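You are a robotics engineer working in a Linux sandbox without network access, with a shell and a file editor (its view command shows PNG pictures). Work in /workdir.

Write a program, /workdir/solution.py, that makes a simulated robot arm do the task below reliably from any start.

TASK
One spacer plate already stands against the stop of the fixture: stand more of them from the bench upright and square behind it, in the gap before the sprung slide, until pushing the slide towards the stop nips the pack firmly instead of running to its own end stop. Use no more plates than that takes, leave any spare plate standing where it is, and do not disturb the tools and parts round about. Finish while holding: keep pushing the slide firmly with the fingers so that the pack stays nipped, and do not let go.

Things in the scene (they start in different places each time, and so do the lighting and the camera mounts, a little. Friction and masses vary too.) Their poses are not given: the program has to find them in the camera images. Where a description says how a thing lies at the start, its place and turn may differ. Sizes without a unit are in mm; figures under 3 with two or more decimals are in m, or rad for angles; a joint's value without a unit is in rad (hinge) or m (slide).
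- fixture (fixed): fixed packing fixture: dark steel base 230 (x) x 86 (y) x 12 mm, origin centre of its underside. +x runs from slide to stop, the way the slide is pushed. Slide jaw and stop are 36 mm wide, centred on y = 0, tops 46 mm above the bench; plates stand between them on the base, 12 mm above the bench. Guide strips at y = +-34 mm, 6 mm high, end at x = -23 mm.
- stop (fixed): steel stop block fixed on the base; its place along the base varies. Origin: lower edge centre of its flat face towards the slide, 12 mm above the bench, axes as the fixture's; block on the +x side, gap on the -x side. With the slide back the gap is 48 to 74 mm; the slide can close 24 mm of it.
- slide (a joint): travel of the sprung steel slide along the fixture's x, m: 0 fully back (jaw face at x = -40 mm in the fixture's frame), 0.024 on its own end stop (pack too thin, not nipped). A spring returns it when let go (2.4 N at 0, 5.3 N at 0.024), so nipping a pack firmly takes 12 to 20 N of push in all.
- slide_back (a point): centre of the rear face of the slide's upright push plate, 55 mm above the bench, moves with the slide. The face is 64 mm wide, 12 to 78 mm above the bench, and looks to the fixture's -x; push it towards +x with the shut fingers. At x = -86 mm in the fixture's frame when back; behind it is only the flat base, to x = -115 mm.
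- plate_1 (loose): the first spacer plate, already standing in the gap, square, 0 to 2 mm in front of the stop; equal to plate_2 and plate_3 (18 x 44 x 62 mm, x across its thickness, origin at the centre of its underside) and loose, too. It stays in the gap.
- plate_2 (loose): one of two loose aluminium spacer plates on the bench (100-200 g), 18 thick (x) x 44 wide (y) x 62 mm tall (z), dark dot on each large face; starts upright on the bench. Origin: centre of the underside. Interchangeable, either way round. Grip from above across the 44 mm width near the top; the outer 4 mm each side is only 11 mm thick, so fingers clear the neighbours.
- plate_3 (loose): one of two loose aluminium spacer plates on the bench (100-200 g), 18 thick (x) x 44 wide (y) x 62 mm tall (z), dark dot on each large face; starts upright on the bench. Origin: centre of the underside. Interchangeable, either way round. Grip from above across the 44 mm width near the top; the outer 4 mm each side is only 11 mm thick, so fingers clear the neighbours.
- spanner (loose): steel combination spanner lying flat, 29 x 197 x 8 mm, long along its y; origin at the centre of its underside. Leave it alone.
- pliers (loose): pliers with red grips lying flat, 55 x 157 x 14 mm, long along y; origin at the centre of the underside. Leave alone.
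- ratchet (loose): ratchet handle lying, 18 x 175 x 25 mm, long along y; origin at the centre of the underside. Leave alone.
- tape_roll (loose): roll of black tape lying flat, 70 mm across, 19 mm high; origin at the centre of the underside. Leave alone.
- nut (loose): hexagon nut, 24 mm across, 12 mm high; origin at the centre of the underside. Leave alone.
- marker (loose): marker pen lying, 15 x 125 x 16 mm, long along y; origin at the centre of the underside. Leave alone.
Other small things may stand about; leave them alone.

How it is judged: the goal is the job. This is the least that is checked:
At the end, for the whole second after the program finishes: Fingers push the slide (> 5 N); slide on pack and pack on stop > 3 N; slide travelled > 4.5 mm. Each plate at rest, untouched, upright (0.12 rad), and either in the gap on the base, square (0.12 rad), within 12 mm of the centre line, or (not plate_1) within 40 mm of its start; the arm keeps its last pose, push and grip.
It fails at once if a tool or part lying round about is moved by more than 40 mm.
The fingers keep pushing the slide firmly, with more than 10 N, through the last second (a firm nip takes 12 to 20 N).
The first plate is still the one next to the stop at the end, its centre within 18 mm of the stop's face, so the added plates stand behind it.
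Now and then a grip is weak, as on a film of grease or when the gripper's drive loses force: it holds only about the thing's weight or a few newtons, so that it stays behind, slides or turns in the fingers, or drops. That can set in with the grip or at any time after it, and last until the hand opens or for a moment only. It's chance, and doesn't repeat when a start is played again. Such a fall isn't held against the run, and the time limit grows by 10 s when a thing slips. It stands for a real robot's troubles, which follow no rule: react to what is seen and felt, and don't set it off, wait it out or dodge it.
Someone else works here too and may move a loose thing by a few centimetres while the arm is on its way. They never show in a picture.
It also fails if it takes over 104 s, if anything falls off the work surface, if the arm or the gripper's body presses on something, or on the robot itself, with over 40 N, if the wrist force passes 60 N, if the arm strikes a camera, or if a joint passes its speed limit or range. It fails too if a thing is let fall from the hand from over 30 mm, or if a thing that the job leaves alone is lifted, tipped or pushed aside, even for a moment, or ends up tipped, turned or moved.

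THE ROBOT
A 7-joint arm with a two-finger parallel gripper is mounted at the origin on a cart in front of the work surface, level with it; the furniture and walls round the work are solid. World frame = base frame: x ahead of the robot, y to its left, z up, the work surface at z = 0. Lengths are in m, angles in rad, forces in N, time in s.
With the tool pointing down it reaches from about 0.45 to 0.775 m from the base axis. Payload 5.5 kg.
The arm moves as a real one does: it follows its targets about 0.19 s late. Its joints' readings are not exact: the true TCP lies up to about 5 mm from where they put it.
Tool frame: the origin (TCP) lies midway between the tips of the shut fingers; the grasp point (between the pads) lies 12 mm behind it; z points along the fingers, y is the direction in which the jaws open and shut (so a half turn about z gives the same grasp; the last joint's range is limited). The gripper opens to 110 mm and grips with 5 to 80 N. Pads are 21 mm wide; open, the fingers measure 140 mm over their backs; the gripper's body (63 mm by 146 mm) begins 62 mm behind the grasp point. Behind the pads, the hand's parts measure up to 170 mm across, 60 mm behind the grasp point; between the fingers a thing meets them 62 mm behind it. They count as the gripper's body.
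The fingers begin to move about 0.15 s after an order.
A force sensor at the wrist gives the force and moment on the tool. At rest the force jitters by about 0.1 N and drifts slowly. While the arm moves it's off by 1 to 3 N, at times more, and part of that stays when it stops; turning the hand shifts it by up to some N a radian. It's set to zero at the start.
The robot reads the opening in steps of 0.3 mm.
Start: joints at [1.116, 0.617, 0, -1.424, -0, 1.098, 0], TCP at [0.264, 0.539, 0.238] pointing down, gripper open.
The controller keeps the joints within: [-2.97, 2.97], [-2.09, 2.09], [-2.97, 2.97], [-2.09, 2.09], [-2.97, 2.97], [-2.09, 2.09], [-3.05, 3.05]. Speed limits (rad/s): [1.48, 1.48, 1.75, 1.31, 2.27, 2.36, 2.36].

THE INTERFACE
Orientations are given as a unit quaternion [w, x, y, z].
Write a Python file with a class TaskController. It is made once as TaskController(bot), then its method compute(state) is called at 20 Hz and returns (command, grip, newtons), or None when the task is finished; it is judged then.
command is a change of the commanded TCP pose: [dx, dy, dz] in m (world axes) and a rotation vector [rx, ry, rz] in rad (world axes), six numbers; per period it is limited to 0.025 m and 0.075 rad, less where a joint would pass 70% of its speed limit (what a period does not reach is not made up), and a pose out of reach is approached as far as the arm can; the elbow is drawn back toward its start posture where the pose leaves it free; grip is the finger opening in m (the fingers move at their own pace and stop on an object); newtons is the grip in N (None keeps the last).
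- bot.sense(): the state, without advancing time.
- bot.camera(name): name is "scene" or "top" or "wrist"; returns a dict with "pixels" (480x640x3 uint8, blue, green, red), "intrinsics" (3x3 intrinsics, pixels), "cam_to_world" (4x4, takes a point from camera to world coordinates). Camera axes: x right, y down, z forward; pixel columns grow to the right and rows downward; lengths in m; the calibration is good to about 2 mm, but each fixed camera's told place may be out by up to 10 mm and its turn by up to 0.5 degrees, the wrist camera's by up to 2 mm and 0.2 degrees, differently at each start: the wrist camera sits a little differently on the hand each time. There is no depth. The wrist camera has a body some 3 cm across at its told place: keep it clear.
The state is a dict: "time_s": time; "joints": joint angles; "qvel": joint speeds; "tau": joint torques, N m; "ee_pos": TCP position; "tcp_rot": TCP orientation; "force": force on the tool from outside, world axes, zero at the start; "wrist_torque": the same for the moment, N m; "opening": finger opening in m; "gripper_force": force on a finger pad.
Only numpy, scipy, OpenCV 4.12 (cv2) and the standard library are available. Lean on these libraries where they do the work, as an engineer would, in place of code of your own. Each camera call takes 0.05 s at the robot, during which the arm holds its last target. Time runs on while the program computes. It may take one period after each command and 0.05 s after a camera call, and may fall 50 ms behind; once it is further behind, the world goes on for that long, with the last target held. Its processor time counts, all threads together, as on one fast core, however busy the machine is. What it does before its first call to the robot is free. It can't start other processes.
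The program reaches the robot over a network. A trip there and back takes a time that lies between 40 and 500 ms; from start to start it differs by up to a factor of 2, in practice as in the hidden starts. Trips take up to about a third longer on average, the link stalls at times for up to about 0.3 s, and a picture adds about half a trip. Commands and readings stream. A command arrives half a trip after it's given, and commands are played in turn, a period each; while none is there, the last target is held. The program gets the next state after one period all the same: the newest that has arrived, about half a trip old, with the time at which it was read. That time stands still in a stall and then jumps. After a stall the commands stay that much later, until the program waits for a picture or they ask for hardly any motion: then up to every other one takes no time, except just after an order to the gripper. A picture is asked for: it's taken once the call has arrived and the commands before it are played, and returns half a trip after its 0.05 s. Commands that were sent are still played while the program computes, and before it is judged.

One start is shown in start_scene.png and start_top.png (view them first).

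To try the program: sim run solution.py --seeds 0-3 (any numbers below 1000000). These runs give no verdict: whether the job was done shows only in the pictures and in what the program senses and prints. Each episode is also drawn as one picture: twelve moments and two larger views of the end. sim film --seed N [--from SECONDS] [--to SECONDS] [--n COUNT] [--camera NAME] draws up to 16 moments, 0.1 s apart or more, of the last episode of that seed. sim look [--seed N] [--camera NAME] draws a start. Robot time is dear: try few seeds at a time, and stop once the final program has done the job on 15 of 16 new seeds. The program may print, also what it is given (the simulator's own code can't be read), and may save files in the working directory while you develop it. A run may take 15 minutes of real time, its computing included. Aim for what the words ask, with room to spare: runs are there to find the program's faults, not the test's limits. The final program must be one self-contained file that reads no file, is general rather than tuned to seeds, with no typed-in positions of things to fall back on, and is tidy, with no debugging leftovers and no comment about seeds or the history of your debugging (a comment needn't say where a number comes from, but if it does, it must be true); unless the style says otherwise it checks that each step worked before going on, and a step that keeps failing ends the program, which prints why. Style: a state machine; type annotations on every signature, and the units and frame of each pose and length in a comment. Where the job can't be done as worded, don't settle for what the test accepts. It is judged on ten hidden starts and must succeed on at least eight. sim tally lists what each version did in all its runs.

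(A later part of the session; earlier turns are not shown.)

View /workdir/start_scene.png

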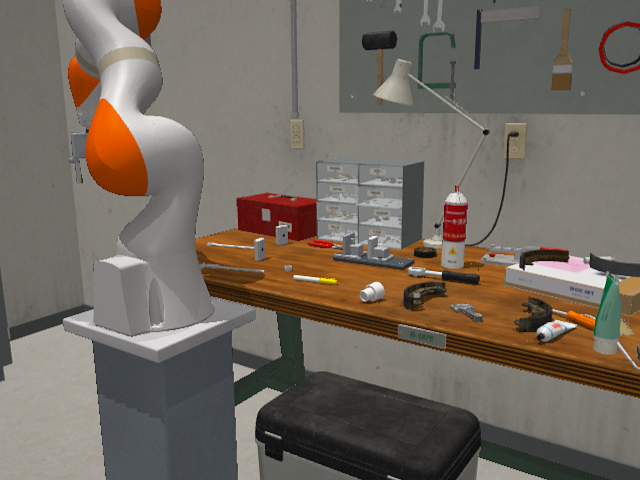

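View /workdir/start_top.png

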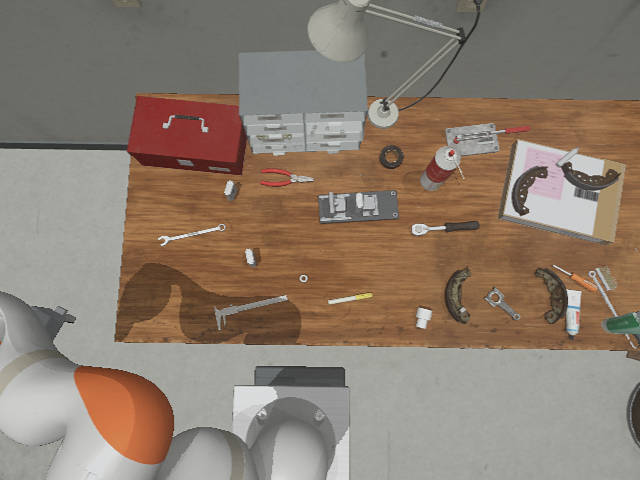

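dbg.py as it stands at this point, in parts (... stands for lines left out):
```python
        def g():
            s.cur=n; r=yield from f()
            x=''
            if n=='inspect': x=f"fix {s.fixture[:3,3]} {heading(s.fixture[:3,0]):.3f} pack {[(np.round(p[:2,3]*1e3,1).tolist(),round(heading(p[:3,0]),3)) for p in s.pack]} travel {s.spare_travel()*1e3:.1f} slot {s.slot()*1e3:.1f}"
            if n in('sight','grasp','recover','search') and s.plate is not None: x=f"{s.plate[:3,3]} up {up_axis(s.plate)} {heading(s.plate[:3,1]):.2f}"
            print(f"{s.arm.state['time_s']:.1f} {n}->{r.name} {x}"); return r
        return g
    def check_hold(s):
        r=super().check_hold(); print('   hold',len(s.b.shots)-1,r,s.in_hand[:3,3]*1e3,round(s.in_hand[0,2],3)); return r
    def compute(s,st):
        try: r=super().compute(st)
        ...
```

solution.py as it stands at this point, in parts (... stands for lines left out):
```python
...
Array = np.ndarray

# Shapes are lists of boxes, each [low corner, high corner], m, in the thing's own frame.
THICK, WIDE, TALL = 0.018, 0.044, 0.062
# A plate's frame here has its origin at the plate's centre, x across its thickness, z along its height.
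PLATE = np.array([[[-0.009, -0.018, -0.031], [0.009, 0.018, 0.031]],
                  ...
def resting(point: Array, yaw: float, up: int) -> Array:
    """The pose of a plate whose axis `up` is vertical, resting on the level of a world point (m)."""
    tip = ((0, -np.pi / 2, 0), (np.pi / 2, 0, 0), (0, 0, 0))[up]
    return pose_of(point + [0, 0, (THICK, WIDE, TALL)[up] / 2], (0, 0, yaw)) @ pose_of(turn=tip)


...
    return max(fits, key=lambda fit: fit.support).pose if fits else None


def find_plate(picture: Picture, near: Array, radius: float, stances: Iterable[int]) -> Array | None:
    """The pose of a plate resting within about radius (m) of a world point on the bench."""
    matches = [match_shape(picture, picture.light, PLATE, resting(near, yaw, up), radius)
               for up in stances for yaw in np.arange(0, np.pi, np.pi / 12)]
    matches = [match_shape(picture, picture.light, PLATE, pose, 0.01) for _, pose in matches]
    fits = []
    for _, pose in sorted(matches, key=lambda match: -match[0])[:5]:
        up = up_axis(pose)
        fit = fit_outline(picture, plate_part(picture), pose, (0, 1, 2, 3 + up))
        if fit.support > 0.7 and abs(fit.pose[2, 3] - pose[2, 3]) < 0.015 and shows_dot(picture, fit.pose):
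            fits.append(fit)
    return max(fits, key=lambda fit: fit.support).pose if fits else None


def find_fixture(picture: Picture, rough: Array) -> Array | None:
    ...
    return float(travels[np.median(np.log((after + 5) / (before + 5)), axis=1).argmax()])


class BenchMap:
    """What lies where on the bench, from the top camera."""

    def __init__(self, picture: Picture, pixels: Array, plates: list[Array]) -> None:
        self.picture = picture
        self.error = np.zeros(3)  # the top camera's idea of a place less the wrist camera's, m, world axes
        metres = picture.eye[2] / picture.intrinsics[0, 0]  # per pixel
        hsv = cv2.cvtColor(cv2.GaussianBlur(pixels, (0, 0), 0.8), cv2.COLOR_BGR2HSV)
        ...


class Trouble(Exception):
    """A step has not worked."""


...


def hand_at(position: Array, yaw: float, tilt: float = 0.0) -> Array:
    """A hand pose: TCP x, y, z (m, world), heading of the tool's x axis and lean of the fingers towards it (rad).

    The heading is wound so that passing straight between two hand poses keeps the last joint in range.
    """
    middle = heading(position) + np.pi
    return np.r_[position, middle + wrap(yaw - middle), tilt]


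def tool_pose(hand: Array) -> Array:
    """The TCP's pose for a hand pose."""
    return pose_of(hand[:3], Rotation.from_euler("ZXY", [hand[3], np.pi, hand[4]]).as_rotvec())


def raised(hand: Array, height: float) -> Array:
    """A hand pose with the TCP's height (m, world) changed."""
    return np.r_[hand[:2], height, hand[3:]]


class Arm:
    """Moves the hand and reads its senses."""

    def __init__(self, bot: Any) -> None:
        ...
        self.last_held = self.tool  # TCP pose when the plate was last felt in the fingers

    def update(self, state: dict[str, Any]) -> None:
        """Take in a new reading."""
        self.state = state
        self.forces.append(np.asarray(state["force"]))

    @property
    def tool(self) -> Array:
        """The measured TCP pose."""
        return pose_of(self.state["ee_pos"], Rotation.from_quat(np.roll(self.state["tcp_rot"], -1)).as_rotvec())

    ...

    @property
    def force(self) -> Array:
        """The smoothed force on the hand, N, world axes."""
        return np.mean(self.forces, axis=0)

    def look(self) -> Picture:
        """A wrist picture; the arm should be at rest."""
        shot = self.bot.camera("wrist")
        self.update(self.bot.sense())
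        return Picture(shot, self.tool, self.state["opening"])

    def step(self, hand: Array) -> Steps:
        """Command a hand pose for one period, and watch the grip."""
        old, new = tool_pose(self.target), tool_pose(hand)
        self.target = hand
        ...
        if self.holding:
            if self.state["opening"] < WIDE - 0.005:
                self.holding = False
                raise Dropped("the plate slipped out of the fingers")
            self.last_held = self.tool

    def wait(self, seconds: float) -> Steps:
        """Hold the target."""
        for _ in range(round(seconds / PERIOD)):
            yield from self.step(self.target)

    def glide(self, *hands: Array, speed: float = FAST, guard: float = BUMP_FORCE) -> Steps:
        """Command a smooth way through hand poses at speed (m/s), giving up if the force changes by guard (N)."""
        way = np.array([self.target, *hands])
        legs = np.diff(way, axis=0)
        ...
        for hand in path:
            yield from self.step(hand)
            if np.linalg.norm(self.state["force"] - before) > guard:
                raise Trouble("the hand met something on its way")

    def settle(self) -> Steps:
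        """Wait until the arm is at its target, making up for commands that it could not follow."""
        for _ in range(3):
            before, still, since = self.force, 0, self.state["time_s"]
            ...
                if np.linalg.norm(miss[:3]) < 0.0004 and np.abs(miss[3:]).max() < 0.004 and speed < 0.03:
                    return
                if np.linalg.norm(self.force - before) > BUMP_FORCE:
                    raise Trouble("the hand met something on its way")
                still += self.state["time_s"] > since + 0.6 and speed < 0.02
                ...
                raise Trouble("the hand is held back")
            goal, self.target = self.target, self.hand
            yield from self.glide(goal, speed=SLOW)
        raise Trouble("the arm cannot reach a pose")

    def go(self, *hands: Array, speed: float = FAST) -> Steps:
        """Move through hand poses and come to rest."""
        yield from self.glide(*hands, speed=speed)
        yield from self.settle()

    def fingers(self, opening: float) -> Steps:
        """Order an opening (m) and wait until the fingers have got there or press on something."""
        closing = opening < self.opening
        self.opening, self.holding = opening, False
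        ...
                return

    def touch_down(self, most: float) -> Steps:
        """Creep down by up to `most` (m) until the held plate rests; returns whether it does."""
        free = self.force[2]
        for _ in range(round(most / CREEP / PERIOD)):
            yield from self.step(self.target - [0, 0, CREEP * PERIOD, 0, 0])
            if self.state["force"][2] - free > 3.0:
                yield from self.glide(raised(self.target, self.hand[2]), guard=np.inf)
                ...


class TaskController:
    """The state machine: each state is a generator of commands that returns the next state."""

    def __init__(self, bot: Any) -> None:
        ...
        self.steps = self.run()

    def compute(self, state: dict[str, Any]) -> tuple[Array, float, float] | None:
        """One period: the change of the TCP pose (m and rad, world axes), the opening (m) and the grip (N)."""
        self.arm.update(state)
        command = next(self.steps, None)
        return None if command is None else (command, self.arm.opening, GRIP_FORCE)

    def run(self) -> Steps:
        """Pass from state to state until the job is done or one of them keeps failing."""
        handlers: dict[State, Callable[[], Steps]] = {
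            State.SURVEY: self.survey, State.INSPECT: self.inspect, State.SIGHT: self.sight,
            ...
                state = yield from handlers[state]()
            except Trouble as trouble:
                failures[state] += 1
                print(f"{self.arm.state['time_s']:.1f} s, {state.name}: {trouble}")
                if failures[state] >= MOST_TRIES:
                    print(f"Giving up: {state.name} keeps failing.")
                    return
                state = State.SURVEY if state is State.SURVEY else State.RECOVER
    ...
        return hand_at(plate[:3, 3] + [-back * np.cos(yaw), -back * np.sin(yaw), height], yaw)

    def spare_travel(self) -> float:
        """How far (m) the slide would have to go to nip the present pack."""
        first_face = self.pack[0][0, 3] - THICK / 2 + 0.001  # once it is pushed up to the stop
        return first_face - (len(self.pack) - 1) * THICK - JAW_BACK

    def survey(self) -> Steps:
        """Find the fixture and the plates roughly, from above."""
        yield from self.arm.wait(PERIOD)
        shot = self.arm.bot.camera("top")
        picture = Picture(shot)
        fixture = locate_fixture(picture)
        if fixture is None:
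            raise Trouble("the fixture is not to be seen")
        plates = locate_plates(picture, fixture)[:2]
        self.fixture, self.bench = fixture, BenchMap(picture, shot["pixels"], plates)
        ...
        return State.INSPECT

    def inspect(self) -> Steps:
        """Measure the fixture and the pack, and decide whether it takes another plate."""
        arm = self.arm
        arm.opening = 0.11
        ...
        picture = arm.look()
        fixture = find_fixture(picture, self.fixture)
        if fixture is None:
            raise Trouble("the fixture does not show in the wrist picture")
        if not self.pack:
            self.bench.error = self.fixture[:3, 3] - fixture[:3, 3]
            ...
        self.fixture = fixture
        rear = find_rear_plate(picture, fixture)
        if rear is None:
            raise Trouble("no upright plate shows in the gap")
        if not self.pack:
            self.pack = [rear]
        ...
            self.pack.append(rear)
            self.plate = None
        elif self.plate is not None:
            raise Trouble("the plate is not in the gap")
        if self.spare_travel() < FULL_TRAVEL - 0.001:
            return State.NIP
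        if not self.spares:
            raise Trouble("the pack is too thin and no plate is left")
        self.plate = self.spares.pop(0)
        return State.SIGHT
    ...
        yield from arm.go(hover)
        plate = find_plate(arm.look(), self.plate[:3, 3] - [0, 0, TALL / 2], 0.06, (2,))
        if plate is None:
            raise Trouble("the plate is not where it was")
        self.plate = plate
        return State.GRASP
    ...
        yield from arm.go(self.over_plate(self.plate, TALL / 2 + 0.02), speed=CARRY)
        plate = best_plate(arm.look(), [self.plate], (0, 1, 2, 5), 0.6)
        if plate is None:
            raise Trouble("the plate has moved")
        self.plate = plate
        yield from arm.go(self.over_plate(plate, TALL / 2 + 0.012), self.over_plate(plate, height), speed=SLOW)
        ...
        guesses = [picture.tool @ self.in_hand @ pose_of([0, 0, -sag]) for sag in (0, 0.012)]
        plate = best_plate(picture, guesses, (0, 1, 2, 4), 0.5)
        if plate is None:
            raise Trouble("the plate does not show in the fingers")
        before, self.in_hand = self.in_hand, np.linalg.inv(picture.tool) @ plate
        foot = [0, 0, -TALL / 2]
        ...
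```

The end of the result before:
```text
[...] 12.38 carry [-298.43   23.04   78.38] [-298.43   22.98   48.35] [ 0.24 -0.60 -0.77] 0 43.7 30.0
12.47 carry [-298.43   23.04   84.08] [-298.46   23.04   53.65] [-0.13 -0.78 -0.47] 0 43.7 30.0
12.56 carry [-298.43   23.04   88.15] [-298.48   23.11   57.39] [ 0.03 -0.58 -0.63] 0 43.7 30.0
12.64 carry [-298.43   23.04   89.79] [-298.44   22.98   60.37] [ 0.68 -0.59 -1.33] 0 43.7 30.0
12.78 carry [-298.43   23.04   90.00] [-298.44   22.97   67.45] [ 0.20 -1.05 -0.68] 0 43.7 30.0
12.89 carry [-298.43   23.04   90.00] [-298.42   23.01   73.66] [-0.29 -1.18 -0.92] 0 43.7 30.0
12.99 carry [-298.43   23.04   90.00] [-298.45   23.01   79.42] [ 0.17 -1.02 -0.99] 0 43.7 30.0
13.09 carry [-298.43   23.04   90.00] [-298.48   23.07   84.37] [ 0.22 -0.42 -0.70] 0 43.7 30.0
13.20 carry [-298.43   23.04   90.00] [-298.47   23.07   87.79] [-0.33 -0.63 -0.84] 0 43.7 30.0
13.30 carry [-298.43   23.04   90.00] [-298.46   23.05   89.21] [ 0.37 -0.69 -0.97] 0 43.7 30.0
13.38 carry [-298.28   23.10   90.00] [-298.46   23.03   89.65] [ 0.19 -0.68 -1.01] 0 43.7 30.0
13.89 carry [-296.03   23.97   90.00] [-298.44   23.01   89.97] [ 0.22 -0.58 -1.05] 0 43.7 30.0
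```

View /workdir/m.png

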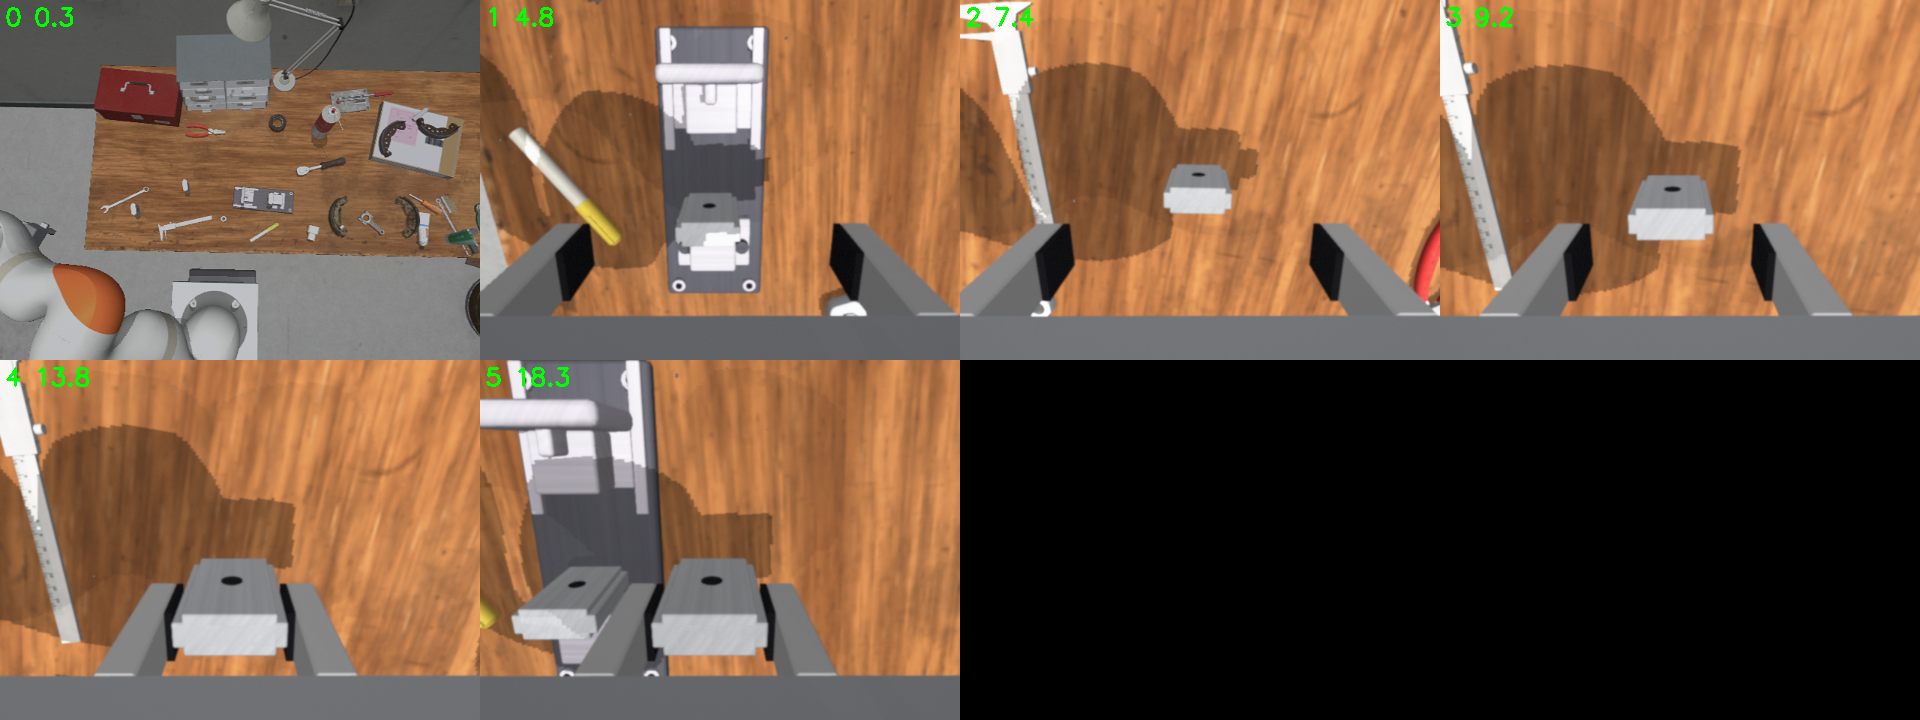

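```bash
cd /workdir; python3 - <<'E'
s=open('part2.py').read()
s=s[:s.index("class BenchMap")]
s=s.replace('''def find_plate(picture: Picture, near: Array, radius: float, stances: Iterable[int]) -> Array | None:
    """The pose of a plate resting within about radius (m) of a world point on the bench."""
    matches = [match_shape(picture, picture.light, PLATE, resting(near, yaw, up), radius)
               for up in stances for yaw in np.arange(0, np.pi, np.pi / 12)]
    matches = [match_shape(picture, picture.light, PLATE, pose, 0.01) for _, pose in matches]
    fits = []
    for _, pose in sorted(matches, key=lambda match: -match[0])[:5]:
        up = up_axis(pose)
        fit = fit_outline(picture, plate_part(picture), pose, (0, 1, 2, 3 + up))
        if fit.support > 0.7 and abs(fit.pose[2, 3] - pose[2, 3]) < 0.015 and shows_dot(picture, fit.pose):
            fits.append(fit)
    return max(fits, key=lambda fit: fit.support).pose if fits else None
''','''def find_plate(picture: Picture, image: Array, near: Array, radius: float, stances: Iterable[int]) -> Fit | None:
    """A plate that fills the image and rests within about radius (m) of a world point on the bench."""
    fits = []
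    for up in stances:
        poses = [match_shape(picture, image, PLATE, resting(near, yaw, up), radius)[1]
                 for yaw in np.arange(0, np.pi, np.pi / 12)]
        matches = [match_shape(picture, image, PLATE, pose, 0.01) for pose in poses]  # in the right perspective
        for _, pose in sorted(matches, key=lambda match: -match[0])[:3]:
            fit = fit_outline(picture, plate_part(picture), pose, (0, 1, 2, 3 + up))
            if fit.support > 0.65 and -0.008 < fit.pose[2, 3] - pose[2, 3] < 0.018 and shows_dot(picture, fit.pose):
                fits.append(fit)
    return max(fits, key=lambda fit: fit.support, default=None)
''')
s=s.replace("(THICK, WIDE, TALL)[up]","SIZES[up]")
open('part2.py','w').write(s)
s=open('part1.py').read()
s=s.replace("THICK, WIDE, TALL = 0.018, 0.044, 0.062","SIZES = THICK, WIDE, TALL = 0.018, 0.044, 0.062")
open('part1.py','w').write(s)
E
cat > part3.py <<'E'
# ---------------------------------------------------------------- hand poses and room to move

# Points on the hand that come nearest to things, m, tool frame.
BODY_POINTS = np.array([*itertools.product((-0.032, 0, 0.032), np.linspace(-0.085, 0.085, 7), (-0.072, -0.1, -0.13)),
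                        *itertools.product((-0.09, -0.06), (-0.02, 0.02), (-0.12, -0.155))])
FINGER_HALF_WIDTH = 0.0105  # along the tool's x axis, m
FINGER_THICKNESS = 0.015  # along the tool's y axis, m
JAW_MARGIN = 0.026  # the jaws open this much wider than a plate to come round it, m
GRIP_DEPTH = 0.026  # fingertips below a plate's top, m


def hand_at(position: Array, yaw: float, tilt: float = 0.0) -> Array:
    """A hand pose: TCP x, y, z (m, world), heading of the tool's x axis and lean of the fingers towards it (rad).

    The heading is wound so that passing straight between two hand poses keeps the last joint in range.
    """
    middle = heading(position) + np.pi
    return np.r_[position, middle + wrap(yaw - middle), tilt]


def hand_of(tool: Array) -> Array:
    """The hand pose nearest to a TCP pose."""
    return hand_at(tool[:3, 3], heading(tool[:3, 1]) + np.pi / 2, np.arctan2(tool[2, 0], -tool[2, 2]))


def tool_pose(hand: Array) -> Array:
    """The TCP's pose for a hand pose."""
    return pose_of(hand[:3], Rotation.from_euler("ZXY", [hand[3], np.pi, hand[4]]).as_rotvec())


def raised(hand: Array, height: float) -> Array:
    """A hand pose with the TCP's height (m, world) changed."""
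    return np.r_[hand[:2], height, hand[3:]]


def withdrawn(hand: Array, distance: float) -> Array:
    """A hand pose drawn back along the fingers by a distance (m)."""
    return np.r_[hand[:3] - distance * tool_pose(hand)[:3, 2], hand[3:]]


def reversed_on_bench(plate: Array) -> Array:
    """A plate's pose after a half turn about the vertical, in which it looks the same."""
    return pose_of(plate[:3, 3], (0, 0, np.pi)) @ pose_of(-plate[:3, 3]) @ plate


@dataclass
class Grip:
    """A way to take a plate."""
    jaws: int  # the plate's axis along which the jaws close
    yaw: float  # of the two headings that do so, the one nearer to this is taken, rad, world
    tilt: float = 0.0  # rad

    def hand(self, plate: Array) -> Array:
        """The hand pose for this grip on a resting plate."""
        height = SIZES[up_axis(plate)]
        level = max(height - GRIP_DEPTH, 0.003 + FINGER_HALF_WIDTH * abs(np.sin(self.tilt)))
        yaw = self.yaw + wrap(heading(plate[:3, self.jaws]) + np.pi / 2 - self.yaw, np.pi)
        return hand_at(plate[:3, 3] + [0, 0, level - height / 2], yaw, self.tilt)


class Bench:
    """What stands where on the bench, and how much room that leaves."""

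    def __init__(self, picture: Picture, pixels: Array, fixture: Array, plates: list[Array]) -> None:
        """picture and pixels are the top camera's, and the poses are those found in it."""
        self.picture = picture
        self.fixture = fixture  # pose
        self.spares = plates  # poses of the plates that stand where they started
        self.error = np.zeros(3)  # the top camera's idea of a place less the wrist camera's, m, world axes
        metres = picture.eye[2] / picture.intrinsics[0, 0]  # per pixel
        hsv = cv2.cvtColor(cv2.GaussianBlur(pixels, (0, 0), 0.8), cv2.COLOR_BGR2HSV)
        things = np.uint8(cv2.inRange(hsv, (6, 70, 15), (22, 255, 255)) == 0)  # all that is not wood
        bulky = cv2.morphologyEx(things, cv2.MORPH_OPEN, np.ones((round(0.055 / metres) * 2 + 1,) * 2))
        for plate in plates:
            things[cv2.dilate(picture.silhouette(PLATE, plate), np.ones((5, 5))) > 0] = 0
        self.thing_map, self.bulky_map = (cv2.distanceTransform(1 - mask, cv2.DIST_L2, 5) * metres
                                          for mask in (things, bulky))

    def align(self, fixture: Array) -> None:
        """Take out the top camera's error, given the fixture's pose from the wrist camera."""
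        self.error = self.fixture[:3, 3] - fixture[:3, 3]
        self.spares = [pose_of(-self.error) @ plate for plate in self.spares]

    def read(self, distances: Array, points: Array) -> Array:
        """A map's values (m) below world points (m)."""
        pixels = self.picture.project((points + self.error) * [1, 1, 0])
        return sample(distances, pixels.reshape(-1, 2)).reshape(pixels.shape[:-1])

    def to_upright(self, points: Array) -> Array:
        """The level distance (m) from world points (m) to the slide, the pack, the stop or a spare plate."""
        local = apply(np.linalg.inv(self.fixture), points)[..., :2]
        distance = np.linalg.norm(np.maximum(np.abs(local) - [0.086, 0.032], 0), axis=-1)
        for plate in self.spares:
            distance = np.minimum(distance, np.linalg.norm(points[..., :2] - plate[:2, 3], axis=-1) - 0.026)
        return distance

    def hand_room(self, hand: Array, opening: float) -> float:
        """The least distance (m) between the hand, with the jaws at an opening (m), and anything tall."""
        reach = opening / 2 + FINGER_THICKNESS
        fingers = list(itertools.product((-FINGER_HALF_WIDTH, FINGER_HALF_WIDTH), (-reach, reach), (0, -0.035)))
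        points = apply(tool_pose(hand), np.vstack([BODY_POINTS, fingers]))
        height = points[:, 2] - self.fixture[2, 3]
        return float(min(np.maximum(self.to_upright(points), height - 0.078).min(),
                         np.maximum(self.read(self.bulky_map, points), height - 0.14).min()))

    def free_spots(self, near: Array, room: float) -> Array:
        """World points (m) on the bench within easy reach with room (m) round them, the nearest first."""
        spots = np.mgrid[-0.4:0.401:0.016, -0.4:0.401:0.016, 0:1].reshape(3, -1).T + [*near[:2], self.fixture[2, 3]]
        free = np.minimum(self.read(self.thing_map, spots), self.to_upright(spots) - 0.015) > room
        spots = spots[free & (np.abs(np.hypot(spots[:, 0], spots[:, 1]) - 0.6) < 0.14)]
        return spots[np.argsort(np.linalg.norm(spots[:, :2] - near[:2], axis=1))]

    def route(self, start: Array, ends: Array) -> tuple[Array, bool]:
        """A way with one bend for a carried plate from start to one of the ends, over bare bench where it can.

        All are world points (m).  Returns the bend and the end, at z = 0, and whether the way passes
        beside, not over, everything upright.
        """
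        grid = np.mgrid[-0.3:0.301:0.025, -0.3:0.301:0.025, 0:1].reshape(3, -1).T + (start + ends.mean(axis=0)) / 2
        ways = np.array([[start, bend, end] for end in ends for bend in (start, *grid)]) * [1, 1, 0]
        share = np.linspace(0, 1, 25)[:, None]
        points = ways[:, :2, None] * (1 - share) + ways[:, 1:, None] * share
        clearance = self.to_upright(points)
        blocked = clearance < 0.034
        cost = (1 + 300 * blocked + 60 * np.clip(0.06 - clearance, 0, None)
                + 200 * np.clip(0.04 - self.read(self.thing_map, points), 0, None)
                + 600 * np.clip(0.11 - self.read(self.bulky_map, points), 0, None)
                + 600 * np.clip(np.abs(np.linalg.norm(points, axis=-1) - 0.6) - 0.15, 0, None))
        lengths = np.linalg.norm(np.diff(ways, axis=1), axis=-1)
        best = ((cost.mean(axis=2) * lengths).sum(axis=1) + 0.05 * cost[:, 1, -1]).argmin()
        return ways[best, 1:], not blocked[best].any()


# ---------------------------------------------------------------- motion

PERIOD = 0.05
FAST, GENTLE, SLOW = 0.30, 0.12, 0.06  # m/s
TURN_RATE = 0.9  # rad/s
FIRM_GRIP, LIGHT_GRIP = 25.0, 6.0  # N
BUMP_FORCE = 12.0  # a change of more than this in a free move means that the hand has met something, N

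Steps = Generator[Array, None, Any]  # yields one command per period


class Trouble(Exception):
    """A step has not worked."""


class Arm:
    """Moves the hand and reads its senses."""

    def __init__(self, bot: Any) -> None:
        self.bot = bot
        self.state: dict[str, Any] = {}
        self.forces: deque[Array] = deque(maxlen=5)
        self.update(bot.sense())
        self.target = hand_of(self.tool)  # the commanded hand pose
        self.opening = float(self.state["opening"])  # commanded, m
        self.newtons = FIRM_GRIP
        self.held_width = 0.0  # of the thing in the fingers, m; 0 if there is none
        self.last_held = self.tool  # TCP pose when a thing was last felt in the fingers

    def update(self, state: dict[str, Any]) -> None:
        """Take in a new reading."""
        self.state = state
        self.forces.append(np.asarray(state["force"]))

    @property
    def tool(self) -> Array:
        """The measured TCP pose."""
        return pose_of(self.state["ee_pos"], Rotation.from_quat(np.roll(self.state["tcp_rot"], -1)).as_rotvec())

    @property
    def force(self) -> Array:
        """The smoothed force on the hand, N, world axes."""
        return np.mean(self.forces, axis=0)

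    def look(self) -> Picture:
        """A wrist picture; the arm should be at rest."""
        shot = self.bot.camera("wrist")
        self.update(self.bot.sense())
        return Picture(shot, self.tool, self.state["opening"])

    def step(self, hand: Array) -> Steps:
        """Command a hand pose for one period, and watch the grip."""
        old, new = tool_pose(self.target), tool_pose(hand)
        self.target = hand
        yield np.r_[new[:3, 3] - old[:3, 3], Rotation.from_matrix(new[:3, :3] @ old[:3, :3].T).as_rotvec()]
        if self.held_width:
            if self.state["opening"] < self.held_width - 0.005:
                self.held_width = 0.0
                raise Trouble("the plate slipped out of the fingers")
            self.last_held = self.tool

    def wait(self, seconds: float) -> Steps:
        """Hold the target."""
        for _ in range(round(seconds / PERIOD)):
            yield from self.step(self.target)

    def glide(self, *hands: Array, speed: float = FAST, guard: float = BUMP_FORCE) -> Steps:
        """Command a smooth way through hand poses at speed (m/s), giving up if the force changes by guard (N)."""
        way = np.array([self.target, *hands])
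        legs = np.diff(way, axis=0)
        times = np.r_[0, np.cumsum(np.maximum(np.linalg.norm(legs[:, :3], axis=1) / speed,
                                              np.linalg.norm(legs[:, 3:], axis=1) / TURN_RATE))]
        window = np.hanning(10 if times[-1] > 0.2 else 5)[1:-1]
        ticks = np.arange(2 - len(window), times[-1] / PERIOD + len(window)) * PERIOD
        path = np.column_stack([np.convolve(np.interp(ticks, times, column), window / window.sum(), "valid")
                                for column in way.T])
        before = self.force
        for hand in path:
            yield from self.step(hand)
            if np.linalg.norm(self.state["force"] - before) > guard:
                yield from self.give_way()

    def give_way(self) -> Steps:
        """Take the target back to where the hand has met something."""
        stop = hand_of(self.tool)
        yield from self.glide(stop, speed=FAST, guard=np.inf)
        raise Trouble("the hand met something on its way")

    def settle(self, guard: float = BUMP_FORCE) -> Steps:
        """Wait until the arm is at its target, making up for commands that it could not follow."""
        before = self.force
        for _ in range(3):
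            still, since = 0, self.state["time_s"]
            while still < 12 and self.state["time_s"] < since + 3:
                yield from self.wait(PERIOD)
                miss = self.target - hand_of(self.tool)
                speed = np.abs(self.state["qvel"]).max()
                if np.linalg.norm(self.state["force"] - before) > guard:
                    yield from self.give_way()
                if np.linalg.norm(miss[:3]) < 0.0005 and np.abs(miss[3:]).max() < 0.004 and speed < 0.03:
                    return
                still += self.state["time_s"] > since + 0.7 and speed < 0.02
            goal, self.target = self.target, hand_of(self.tool)
            yield from self.glide(goal, speed=SLOW)
        self.target = hand_of(self.tool)
        raise Trouble("the arm cannot reach a pose")

    def go(self, *hands: Array, speed: float = FAST) -> Steps:
        """Move through hand poses and come to rest."""
        yield from self.glide(*hands, speed=speed)
        yield from self.settle()

    def fingers(self, opening: float) -> Steps:
        """Order an opening (m) and wait until the fingers have got there or press on something."""
        closing = opening < self.opening
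        self.opening, self.newtons, self.held_width = opening, FIRM_GRIP, 0.0
        recent: deque[float] = deque(maxlen=4)
        for _ in range(round(2.0 / PERIOD)):
            yield from self.wait(PERIOD)
            recent.append(self.state["opening"])
            pressing = closing and self.state["gripper_force"] > 0.6 * FIRM_GRIP
            if abs(recent[-1] - opening) < 0.003 or (pressing and np.ptp(recent) < 0.0005):
                return

    def touch_down(self, most: float) -> Steps:
        """Creep down by up to `most` (m) until the held plate rests; returns whether it does.

        The arm is stiff and answers late, so the grip is eased: the plate slides before the force gets high.
        """
        self.newtons = LIGHT_GRIP
        free = self.force[2]
        for _ in range(round(most / 0.00025)):
            yield from self.step(self.target - [0, 0, 0.00025, 0, 0])
            if self.state["force"][2] - free > 2.5:
                return True
        return False


# ---------------------------------------------------------------- the job

TRAVEL_HEIGHT = 0.125  # TCP above the bench with the hand empty, m
CARRY_HEIGHT = 0.054  # a carried plate's underside above the bench, m: it clears the jaw and the tools
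OVER_ALL_HEIGHT = 0.092  # the same where it has to clear the push plate or another plate, m
ENTRY_OFFSET = 0.085  # from the fixture's centre line to where a plate lines up with the gap, m
SPACING = 0.003  # left between a plate and the one before it, m
HAND_MARGIN = 0.008  # kept between the hand and tall things, m
NIP_FORCE = 16.0  # N
NIP_STIFFNESS = 40e3  # of the arm against the nipped pack, N/m; taken high so that corrections fall short
MOST_TRIES = 4


class State(Enum):
    SURVEY = auto()
    INSPECT = auto()
    SIGHT = auto()
    SHIFT = auto()
    STAND_UP = auto()
    GRASP = auto()
    CARRY = auto()
    INSERT = auto()
    NIP = auto()
    HOLD = auto()
    RECOVER = auto()
    SEARCH = auto()
    DONE = auto()


class TaskController:
    """The state machine: each state is a generator of commands that returns the next state."""

    def __init__(self, bot: Any) -> None:
        self.arm = Arm(bot)
        self.bench: Bench  # made by the survey
        self.plate: Array | None = None  # last known pose of the plate being worked on
        self.in_hand = np.eye(4)  # pose of the held plate, tool frame
        self.pack: list[Array] = []  # poses of the plates in the gap from the stop on, fixture's frame
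        self.too_few = 0  # a number of plates with which the slide ran to its end stop
        self.idle_force = np.zeros(3)  # the sensor's reading just before the push, N, world axes
        self.steps = self.run()

    def compute(self, state: dict[str, Any]) -> tuple[Array, float, float] | None:
        """One period: the change of the TCP pose (m and rad, world axes), the opening (m) and the grip (N)."""
        self.arm.update(state)
        command = next(self.steps, None)
        return None if command is None else (command, self.arm.opening, self.arm.newtons)

    def run(self) -> Steps:
        """Pass from state to state until the job is done or one of them keeps failing."""
        handlers: dict[State, Callable[[], Steps]] = {
            State.SURVEY: self.survey, State.INSPECT: self.inspect, State.SIGHT: self.sight,
            State.SHIFT: self.shift, State.STAND_UP: self.stand_up, State.GRASP: self.grasp,
            State.CARRY: self.carry, State.INSERT: self.insert, State.NIP: self.nip, State.HOLD: self.hold,
            State.RECOVER: self.recover, State.SEARCH: self.search}
        state, failures = State.SURVEY, Counter[State]()
        while state is not State.DONE:
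            try:
                state = yield from handlers[state]()
            except Trouble as trouble:
                failures[state] += 1
                print(f"{self.arm.state['time_s']:.1f} s, {state.name}: {trouble}")
                if failures[state] >= MOST_TRIES:
                    print(f"Giving up: {state.name} keeps failing.")
                    return
                state = State.SURVEY if state is State.SURVEY else State.RECOVER

    # ---- where things go

    @property
    def square(self) -> float:
        """The heading of the fixture's x axis, rad, world."""
        return heading(self.bench.fixture[:3, 0])

    def over_fixture(self, x: float, z: float) -> Array:
        """The hand pose square to the fixture on its centre line, at x and z (m) of the fixture's frame."""
        return hand_at(apply(self.bench.fixture, [x, 0, z]), self.square)

    def in_gap(self, point: Array) -> bool:
        """Whether a world point (m) is over the base, between the jaw and the pack."""
        x, y, _ = apply(np.linalg.inv(self.bench.fixture), point)
        return JAW_BACK < x < self.pack[-1][0, 3] and abs(y) < 0.03

    def travel_to_nip(self) -> float:
        """How far (m) the slide would have to go to nip the present pack."""
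        stop_face = self.pack[0][0, 3] + THICK / 2 + 0.001  # the first plate stands 0 to 2 mm before it
        return stop_face - len(self.pack) * THICK - JAW_BACK

    def slot(self, spacing: float, y: float, z: float) -> Array:
        """The next plate's pose in line with the gap, up to spacing (m) behind the pack.

        y and z (m, fixture's frame) are those of its underside.
        """
        face = self.pack[-1][0, 3] - THICK / 2
        x = face - THICK / 2 - min(spacing, (face - JAW_BACK - THICK) / 2)
        return self.bench.fixture @ pose_of([x, y, z + TALL / 2])

    def working_grip(self, plate: Array) -> Grip:
        """The grip with which a standing plate goes into the gap, or a lying one is stood up."""
        if up_axis(plate) == 2:
            return Grip(1, self.square)
        return Grip(1 - up_axis(plate), heading(plate[:3, 2]), -np.pi / 4)

    def grip_room(self, grip: Grip, plate: Array) -> float:
        """The room (m) round the open hand in a grip on a plate."""
        return self.bench.hand_room(grip.hand(plate), SIZES[grip.jaws] + JAW_MARGIN)

    def workable(self, plate: Array) -> bool:
        """Whether the hand has the room and the reach for the working grip on a plate."""
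        grip = self.working_grip(plate)
        if up_axis(plate) == 2:
            return self.grip_room(grip, plate) > HAND_MARGIN
        upended = grip.hand(plate) + [0, 0, 0.02, 0, np.pi / 2]
        sideways = abs(wrap(grip.yaw - heading(plate[:3, 3]), np.pi)) > 1.1  # the arm leans best across its reach
        return sideways and min(self.grip_room(grip, plate), self.bench.hand_room(upended, 0.07)) > HAND_MARGIN

    def holding(self, goal: Array) -> Array:
        """The hand pose that gives the held plate a pose, either way round, with the least turn of the hand."""
        hands = [hand_of(pose @ np.linalg.inv(self.in_hand)) for pose in (goal, reversed_on_bench(goal))]
        return min(hands, key=lambda hand: abs(hand[3] - self.arm.target[3]))

    # ---- handling, shared by the states

    def pick(self, grip: Grip) -> Steps:
        """Come down round the plate, after a last look at it from close by, and grip it."""
        arm = self.arm
        width, up = SIZES[grip.jaws], up_axis(self.plate)
        arm.opening = width + JAW_MARGIN
        ready = withdrawn(grip.hand(self.plate), GRIP_DEPTH + 0.022)
        yield from arm.glide(raised(ready, arm.target[2]))
        yield from arm.go(ready, speed=GENTLE)
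        plate = best_plate(arm.look(), [self.plate], (0, 1, 2, 3 + up), 0.5)
        if plate is None:
            raise Trouble("the plate has moved")
        self.plate, hand = plate, grip.hand(plate)
        yield from arm.go(withdrawn(hand, GRIP_DEPTH + 0.014), hand, speed=SLOW)
        yield from arm.fingers(0.0)
        if abs(arm.state["opening"] - width) > 0.003:
            raise Trouble("the fingers have not closed squarely on the plate")
        arm.held_width, arm.last_held = width, arm.tool
        self.in_hand = np.linalg.inv(tool_pose(hand)) @ plate

    def check_hold(self, limit: float = 0.004) -> None:
        """Measure the plate's pose in the fingers, and make sure that no corner has moved by over limit (m)."""
        picture = self.arm.look()
        expected = picture.tool @ self.in_hand
        pivot = 3 + int(np.abs(self.in_hand[1, :3]).argmax())  # it can turn only about the jaws' axis
        guesses = [pose_of([0, 0, -sag]) @ expected for sag in (0, 0.01, 0.02)]
        plate = best_plate(picture, guesses, (0, 1, 2, pivot), 0.5)
        if plate is None:
            raise Trouble("the plate does not show in the fingers")
        self.in_hand = np.linalg.inv(picture.tool) @ plate
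        moved = np.linalg.norm(apply(plate, PLATE[0]) - apply(expected, PLATE[0]), axis=1).max()
        if moved > limit:
            raise Trouble(f"the plate has slid by {moved * 1000:.0f} mm in the fingers")

    def take_to(self, goals: Sequence[Array]) -> Steps:
        """Lift the held plate and take it low over the bench to above one of some resting poses."""
        arm = self.arm
        way, clear = self.bench.route(arm.target[:3], np.array([goal[:3, 3] for goal in goals]))
        goal = min(goals, key=lambda pose: np.linalg.norm(pose[:2, 3] - way[1, :2]))
        end = self.holding(pose_of([0, 0, CARRY_HEIGHT if clear else OVER_ALL_HEIGHT]) @ goal)
        start = raised(arm.target, end[2])
        yield from arm.go(start, speed=SLOW)
        self.check_hold()
        first, second = np.linalg.norm(np.diff([start[:2], way[0, :2], end[:2]], axis=0), axis=1)
        bend = np.r_[way[0, :2], (start + (end - start) * first / (first + second + 1e-9))[2:]]
        yield from arm.go(bend, end, speed=GENTLE)
        self.check_hold()

    def set_down(self, goal: Array) -> Steps:
        """Lower the held plate to a resting pose below it, let go and draw the fingers off it."""
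        arm = self.arm
        hand = self.holding(goal)
        yield from arm.glide(raised(hand, hand[2] + 0.012), speed=SLOW)
        arm.newtons = LIGHT_GRIP
        yield from arm.glide(raised(hand, hand[2] + 0.002), speed=SLOW / 2, guard=np.inf)
        yield from arm.settle(guard=np.inf)
        if not (yield from arm.touch_down(0.014)):
            print("No touch was felt; letting go at the level of the surface.")
        self.plate = tool_pose(hand) @ self.in_hand
        yield from arm.fingers(arm.held_width + 0.018)
        yield from arm.glide(withdrawn(hand, GRIP_DEPTH + 0.025), speed=GENTLE)

    def rise(self) -> Steps:
        """Take the empty hand straight up to the travel height."""
        if self.arm.target[2] < TRAVEL_HEIGHT:
            yield from self.arm.glide(raised(self.arm.target, TRAVEL_HEIGHT), guard=np.inf)

    def push_force(self) -> float:
        """The smoothed force (N) with which the fingers push the slide."""
        return float((self.idle_force - self.arm.force) @ self.bench.fixture[:3, 0])

    def pushed(self, distance: float) -> Array:
        """The commanded hand pose moved towards the stop by a distance (m)."""
        return self.arm.target + np.r_[self.bench.fixture[:3, 0] * distance, 0, 0]

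    # ---- the states

    def survey(self) -> Steps:
        """Find the fixture and the plates roughly, from above."""
        yield from self.arm.wait(PERIOD)
        shot = self.arm.bot.camera("top")
        picture = Picture(shot)
        fixture = locate_fixture(picture)
        if fixture is None:
            raise Trouble("the fixture is not to be seen")
        self.bench = Bench(picture, shot["pixels"], fixture, locate_plates(picture, fixture)[:2])
        return State.INSPECT

    def inspect(self) -> Steps:
        """Measure the fixture and the pack, and decide whether it takes another plate."""
        arm, bench = self.arm, self.bench
        yield from self.rise()
        arm.opening = 0.11
        yield from arm.go(self.over_fixture(-0.004, 0.14))
        picture = arm.look()
        fixture = find_fixture(picture, bench.fixture)
        if fixture is None:
            raise Trouble("the fixture does not show in the wrist picture")
        rear = find_rear_plate(picture, fixture)
        if rear is None:
            raise Trouble("no upright plate shows in the gap")
        if not self.pack:
            bench.align(fixture)
            self.pack = [rear]
        bench.fixture = fixture
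        if self.plate is not None:
            if rear[0, 3] > self.pack[-1][0, 3] - THICK / 2:
                raise Trouble("the plate is not in the gap")
            needs_room = self.travel_to_nip() - THICK > FULL_TRAVEL
            if (abs(rear[1, 3]) > 0.008 or abs(rear[1, 0]) > 0.2
                    or (needs_room and rear[0, 3] - THICK / 2 - JAW_BACK < THICK + 0.004)):
                print("The plate stands badly in the gap; placing it again.")
                self.plate = fixture @ rear
                return State.GRASP
            self.pack.append(rear)
            self.plate = None
        if self.travel_to_nip() < FULL_TRAVEL and len(self.pack) > self.too_few:
            return State.NIP
        if not bench.spares:
            raise Trouble("the pack is too thin and no plate is left")
        bench.spares.sort(key=lambda plate: np.linalg.norm(plate[:2, 3] - fixture[:2, 3])
                          + (bench.read(bench.bulky_map, plate[None, :3, 3])[0] < 0.1))
        self.plate = bench.spares.pop(0)
        return State.SIGHT

    def sight(self) -> Steps:
        """Look at the plate from above, and decide how to take it."""
        arm = self.arm
        up = up_axis(self.plate)
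        yield from self.rise()
        arm.opening = 0.11
        yaw = self.working_grip(self.plate).hand(self.plate)[3] if up == 2 else arm.target[3]
        yield from arm.go(hand_at(np.r_[self.plate[:2, 3], TRAVEL_HEIGHT], yaw))
        picture = arm.look()
        fit = find_plate(picture, picture.light, self.plate[:3, 3] - [0, 0, SIZES[up] / 2], 0.05, (up,))
        if fit is None:
            raise Trouble("the plate is not where it was")
        self.plate = fit.pose if fit.pose[:3, 2] @ self.plate[:3, 2] > 0 else reversed_on_bench(fit.pose)
        if not self.workable(self.plate):
            return State.SHIFT
        return State.GRASP if up == 2 else State.STAND_UP

    def shift(self) -> Steps:
        """Move a plate that is awkward to get at to a place with room, by whichever grip has the most."""
        plate, up = self.plate, up_axis(self.plate)
        inward = heading(plate[:3, 3]) + np.pi
        grips = [Grip(jaws, inward, tilt) for jaws in {0, 1} - {up} for tilt in ((0, -0.45, 0.45) if up == 2 else (0,))]
        grip = max(grips, key=lambda grip: self.grip_room(grip, plate))
        if self.grip_room(grip, plate) < 0.002:
            raise Trouble("there is no room for the hand round the plate")
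        goals = (resting(spot, heading(plate[:3, 0]) if up == 2 else heading(spot) + np.pi / 2, up)
                 for spot in self.bench.free_spots(plate[:3, 3], 0.034 if up == 2 else 0.055))
        goal = next((goal for goal in goals if self.workable(goal)
                     and self.grip_room(self.working_grip(goal), goal) > HAND_MARGIN + 0.012), None)
        if goal is None:
            raise Trouble("there is no free place for the plate")
        if up != 2:  # keep its upper side up
            turn = wrap(heading(goal[:3, 3]) + np.pi / 2 - heading(plate[:3, 2]), np.pi)
            goal = pose_of(goal[:3, 3], (0, 0, turn)) @ pose_of(-plate[:3, 3]) @ plate
        yield from self.pick(grip)
        yield from self.take_to([goal])
        yield from self.set_down(goal)
        return State.SIGHT

    def stand_up(self) -> Steps:
        """Take a lying plate with the hand leaning over its top end, and swing it upright on the spot."""
        arm = self.arm
        yield from self.pick(self.working_grip(self.plate))
        foot = np.r_[self.plate[:2, 3], self.plate[2, 3] - SIZES[up_axis(self.plate)] / 2]
        upright = tool_pose(arm.target + [0, 0, 0, 0, np.pi / 2]) @ self.in_hand
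        goal = resting(foot, heading(upright[:3, 0]), 2)
        above = self.holding(pose_of([0, 0, 0.02]) @ goal)
        yield from arm.glide(raised(arm.target, above[2]), speed=SLOW)
        yield from arm.go(above)
        self.check_hold(limit=0.012)
        yield from self.set_down(goal)
        return State.SIGHT

    def grasp(self) -> Steps:
        """Grip the standing plate across its width."""
        yield from self.pick(self.working_grip(self.plate))
        return State.INSERT if self.in_gap(self.plate[:3, 3]) else State.CARRY

    def carry(self) -> Steps:
        """Take the plate to one side of the gap."""
        yield from self.take_to([self.slot(2 * SPACING, side * ENTRY_OFFSET, 0) for side in (-1, 1)])
        return State.INSERT

    def insert(self) -> Steps:
        """Move the plate in over the gap and stand it on the base behind the pack."""
        arm = self.arm
        over = self.holding(self.slot(2 * SPACING, 0, CARRY_HEIGHT))
        level = max(over[2], arm.target[2])
        yield from arm.glide(raised(arm.target, level), speed=SLOW)
        yield from arm.go(raised(over, level), speed=GENTLE)
        self.check_hold(limit=np.inf)
        yield from self.set_down(self.slot(SPACING, 0, BASE_TOP))
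        return State.INSPECT

    def nip(self) -> Steps:
        """Push the slide with the shut fingers until it meets firm resistance."""
        arm = self.arm
        run_up, expected = 0.008, min(self.travel_to_nip(), FULL_TRAVEL)
        start = PUSH_FACE - FINGER_HALF_WIDTH - run_up
        arm.opening = 0.0
        yield from arm.glide(self.over_fixture(start, TRAVEL_HEIGHT))
        yield from arm.go(self.over_fixture(start, 0.05), speed=GENTLE)
        yield from arm.wait(0.3)
        self.idle_force = arm.force
        yield from arm.go(self.pushed(run_up + max(expected - 0.006, 0.002)), speed=0.02)
        travel = slide_travel(arm.look(), self.bench.fixture)
        print('travel',travel,expected,self.push_force())
        yield from arm.glide(self.pushed(np.clip(expected - travel - 0.0018, 0, 0.006)), speed=0.006)
        for _ in range(round(0.007 / 0.00003)):
            yield from arm.step(self.pushed(0.00003))
            if self.push_force() > 10:
                return State.HOLD
        raise Trouble("the slide meets no resistance")

    def hold(self) -> Steps:
        """Trim the push to the nipping force, and make sure that it is the pack that stops the slide."""
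        arm = self.arm
        steady = 0
        for _ in range(14):
            yield from arm.wait(0.8)
            short = NIP_FORCE - self.push_force()
            steady = steady + 1 if abs(short) < 1.5 else 0
            if steady == 2:
                break
            if not steady:
                yield from arm.step(self.pushed(short / NIP_STIFFNESS))
        else:
            raise Trouble("the push does not settle")
        travel = slide_travel(arm.look(), self.bench.fixture)
        if travel > FULL_TRAVEL - 0.0005 and self.travel_to_nip() > FULL_TRAVEL - 0.003:
            self.too_few = len(self.pack)
            raise Trouble("the slide has run to its end stop")
        if abs(travel - self.travel_to_nip()) > 0.004:
            raise Trouble(f"the slide stops after {travel * 1000:.1f} mm, which does not fit the pack")
        print(f"{len(self.pack)} plates nipped with {self.push_force():.1f} N after {travel * 1000:.1f} mm of travel.")
        return State.DONE

    def recover(self) -> Steps:
        """Put down what is still held, and get the hand free."""
        arm = self.arm
        yield from arm.wait(0.4)
        if arm.held_width:
            held = tool_pose(arm.target) @ self.in_hand
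            if self.in_gap(held[:3, 3]):
                goal = self.slot(SPACING, 0, BASE_TOP)
            elif np.linalg.norm(held[:2, 3] - self.plate[:2, 3]) < 0.01 and up_axis(held) == up_axis(self.plate):
                goal = self.plate
            else:
                spot = self.bench.free_spots(held[:3, 3], 0.03)[0]
                up = up_axis(held)
                goal = resting(spot, heading(held[:3, 0]), 2) if up == 2 else pose_of(spot + [0, 0, SIZES[up] / 2] - held[:3, 3]) @ held
            yield from arm.glide(raised(self.holding(goal), arm.target[2]), speed=GENTLE)
            yield from self.set_down(goal)
        elif self.plate is None:
            if self.push_force() > 2 and arm.target[2] < 0.08:
                yield from arm.glide(self.pushed(-0.03), speed=0.03, guard=np.inf)
            return State.INSPECT
        elif arm.opening == 0:
            self.plate = arm.last_held @ self.in_hand
            yield from arm.fingers(WIDE + JAW_MARGIN)
        return State.SEARCH

    def search(self) -> Steps:
        """Look for the plate round where it was last known to be, standing or fallen."""
        arm, bench = self.arm, self.bench
        last = np.r_[self.plate[:2, 3], bench.fixture[2, 3]]
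        yield from self.rise()
        arm.opening = 0.11
        yaw = self.square + wrap(arm.target[3] - self.square, np.pi)
        yield from arm.go(hand_at(last + [0.04 * np.cos(yaw), 0.04 * np.sin(yaw), 0.19], yaw))
        picture = arm.look()
        rear = find_rear_plate(picture, bench.fixture)
        if rear is not None and rear[0, 3] < self.pack[-1][0, 3] - THICK / 2:
            return State.INSPECT
        image = picture.light * (1 - picture.silhouette(np.vstack([BASE, SLIDE]), bench.fixture))
        for spare in bench.spares:
            image *= 1 - picture.silhouette(PLATE, spare)
        fit = find_plate(picture, image, last, 0.1, (0, 1, 2))
        if fit is None:
            raise Trouble("the plate is not to be found")
        away = (fit.pose[:3, 3] - last) @ fit.pose[:3, 2]  # a plate falls over with its top away from where it lands
        if up_axis(self.plate) != 2:
            away = self.plate[:3, 2] @ fit.pose[:3, 2]
        self.plate = fit.pose if away > 0 else reversed_on_bench(fit.pose)
        return State.SIGHT
E
sed -i 's/s\.fixture/s.bench.fixture/g; s/s.spare_travel()/s.travel_to_nip()/; s/ slot {s.slot()\*1e3:.1f}//; s/def check_hold(s):/def check_hold(s,**k):/; s/super().check_hold()/super().check_hold(**k)/; s/len(s.b.shots)-1,r,/len(s.b.shots)-1,/' dbg.py
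sed -i "s/if n in('sight',/if n in('shift','stand_up','sight',/" dbg.py
cat > build.sh <<'E'
cat part1.py part2.py part3.py > solution.py; cat solution.py dbg.py > dev.py
E
sh build.sh; sim run dev.py --seeds 0
```

```text
seed 0: ran (33.93 s, 1.94 s of it while the program computed)
  peaks (forces smoothed over 0.04 s; joint_speed as a share of its limit): {'wrist_N': 27.03, 'joint_speed': 0.43}
  printed:
    0.0 survey->INSPECT 
    4.6 inspect->SIGHT fix [ 0.6489 -0.0454  0.0017] -1.472 pack [([21.0, 3.1], 0.031)] travel 53.0
    7.3 sight->GRASP [0.5578 0.2933 0.0301] up 2 3.00
    11.8 grasp->CARRY [0.5577 0.2935 0.0302] up 2 3.00
       hold 4 [-0.5697 -0.9086  3.4708] -0.009
       hold 5 [-0.5975 -0.8993  3.4334] -0.009
    18.6 carry->INSERT 
       hold 6 [-0.5047 -0.9308  3.721 ] -0.01
    saved 30fedc
    25.2 s, INSERT: the hand met something on its way
    25.6 recover->SEARCH [ 0.6489 -0.0454  0.0447] up 2 -3.04
    28.1 s, SEARCH: the plate is not to be found
    28.8 recover->SEARCH [ 0.6489 -0.0454  0.0447] up 2 -3.04
    29.4 s, SEARCH: the plate is not to be found
    30.1 recover->SEARCH [ 0.6489 -0.0454  0.0447] up 2 -3.04
    30.8 s, SEARCH: the plate is not to be found
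    31.4 recover->SEARCH [ 0.6489 -0.0454  0.0447] up 2 -3.04
    32.1 s, SEARCH: the plate is not to be found
    Giving up: SEARCH keeps failing.
    saved 30fedc
seed 0 drawn, picture: /workdir/pics/film_17_0.png
1 run
```

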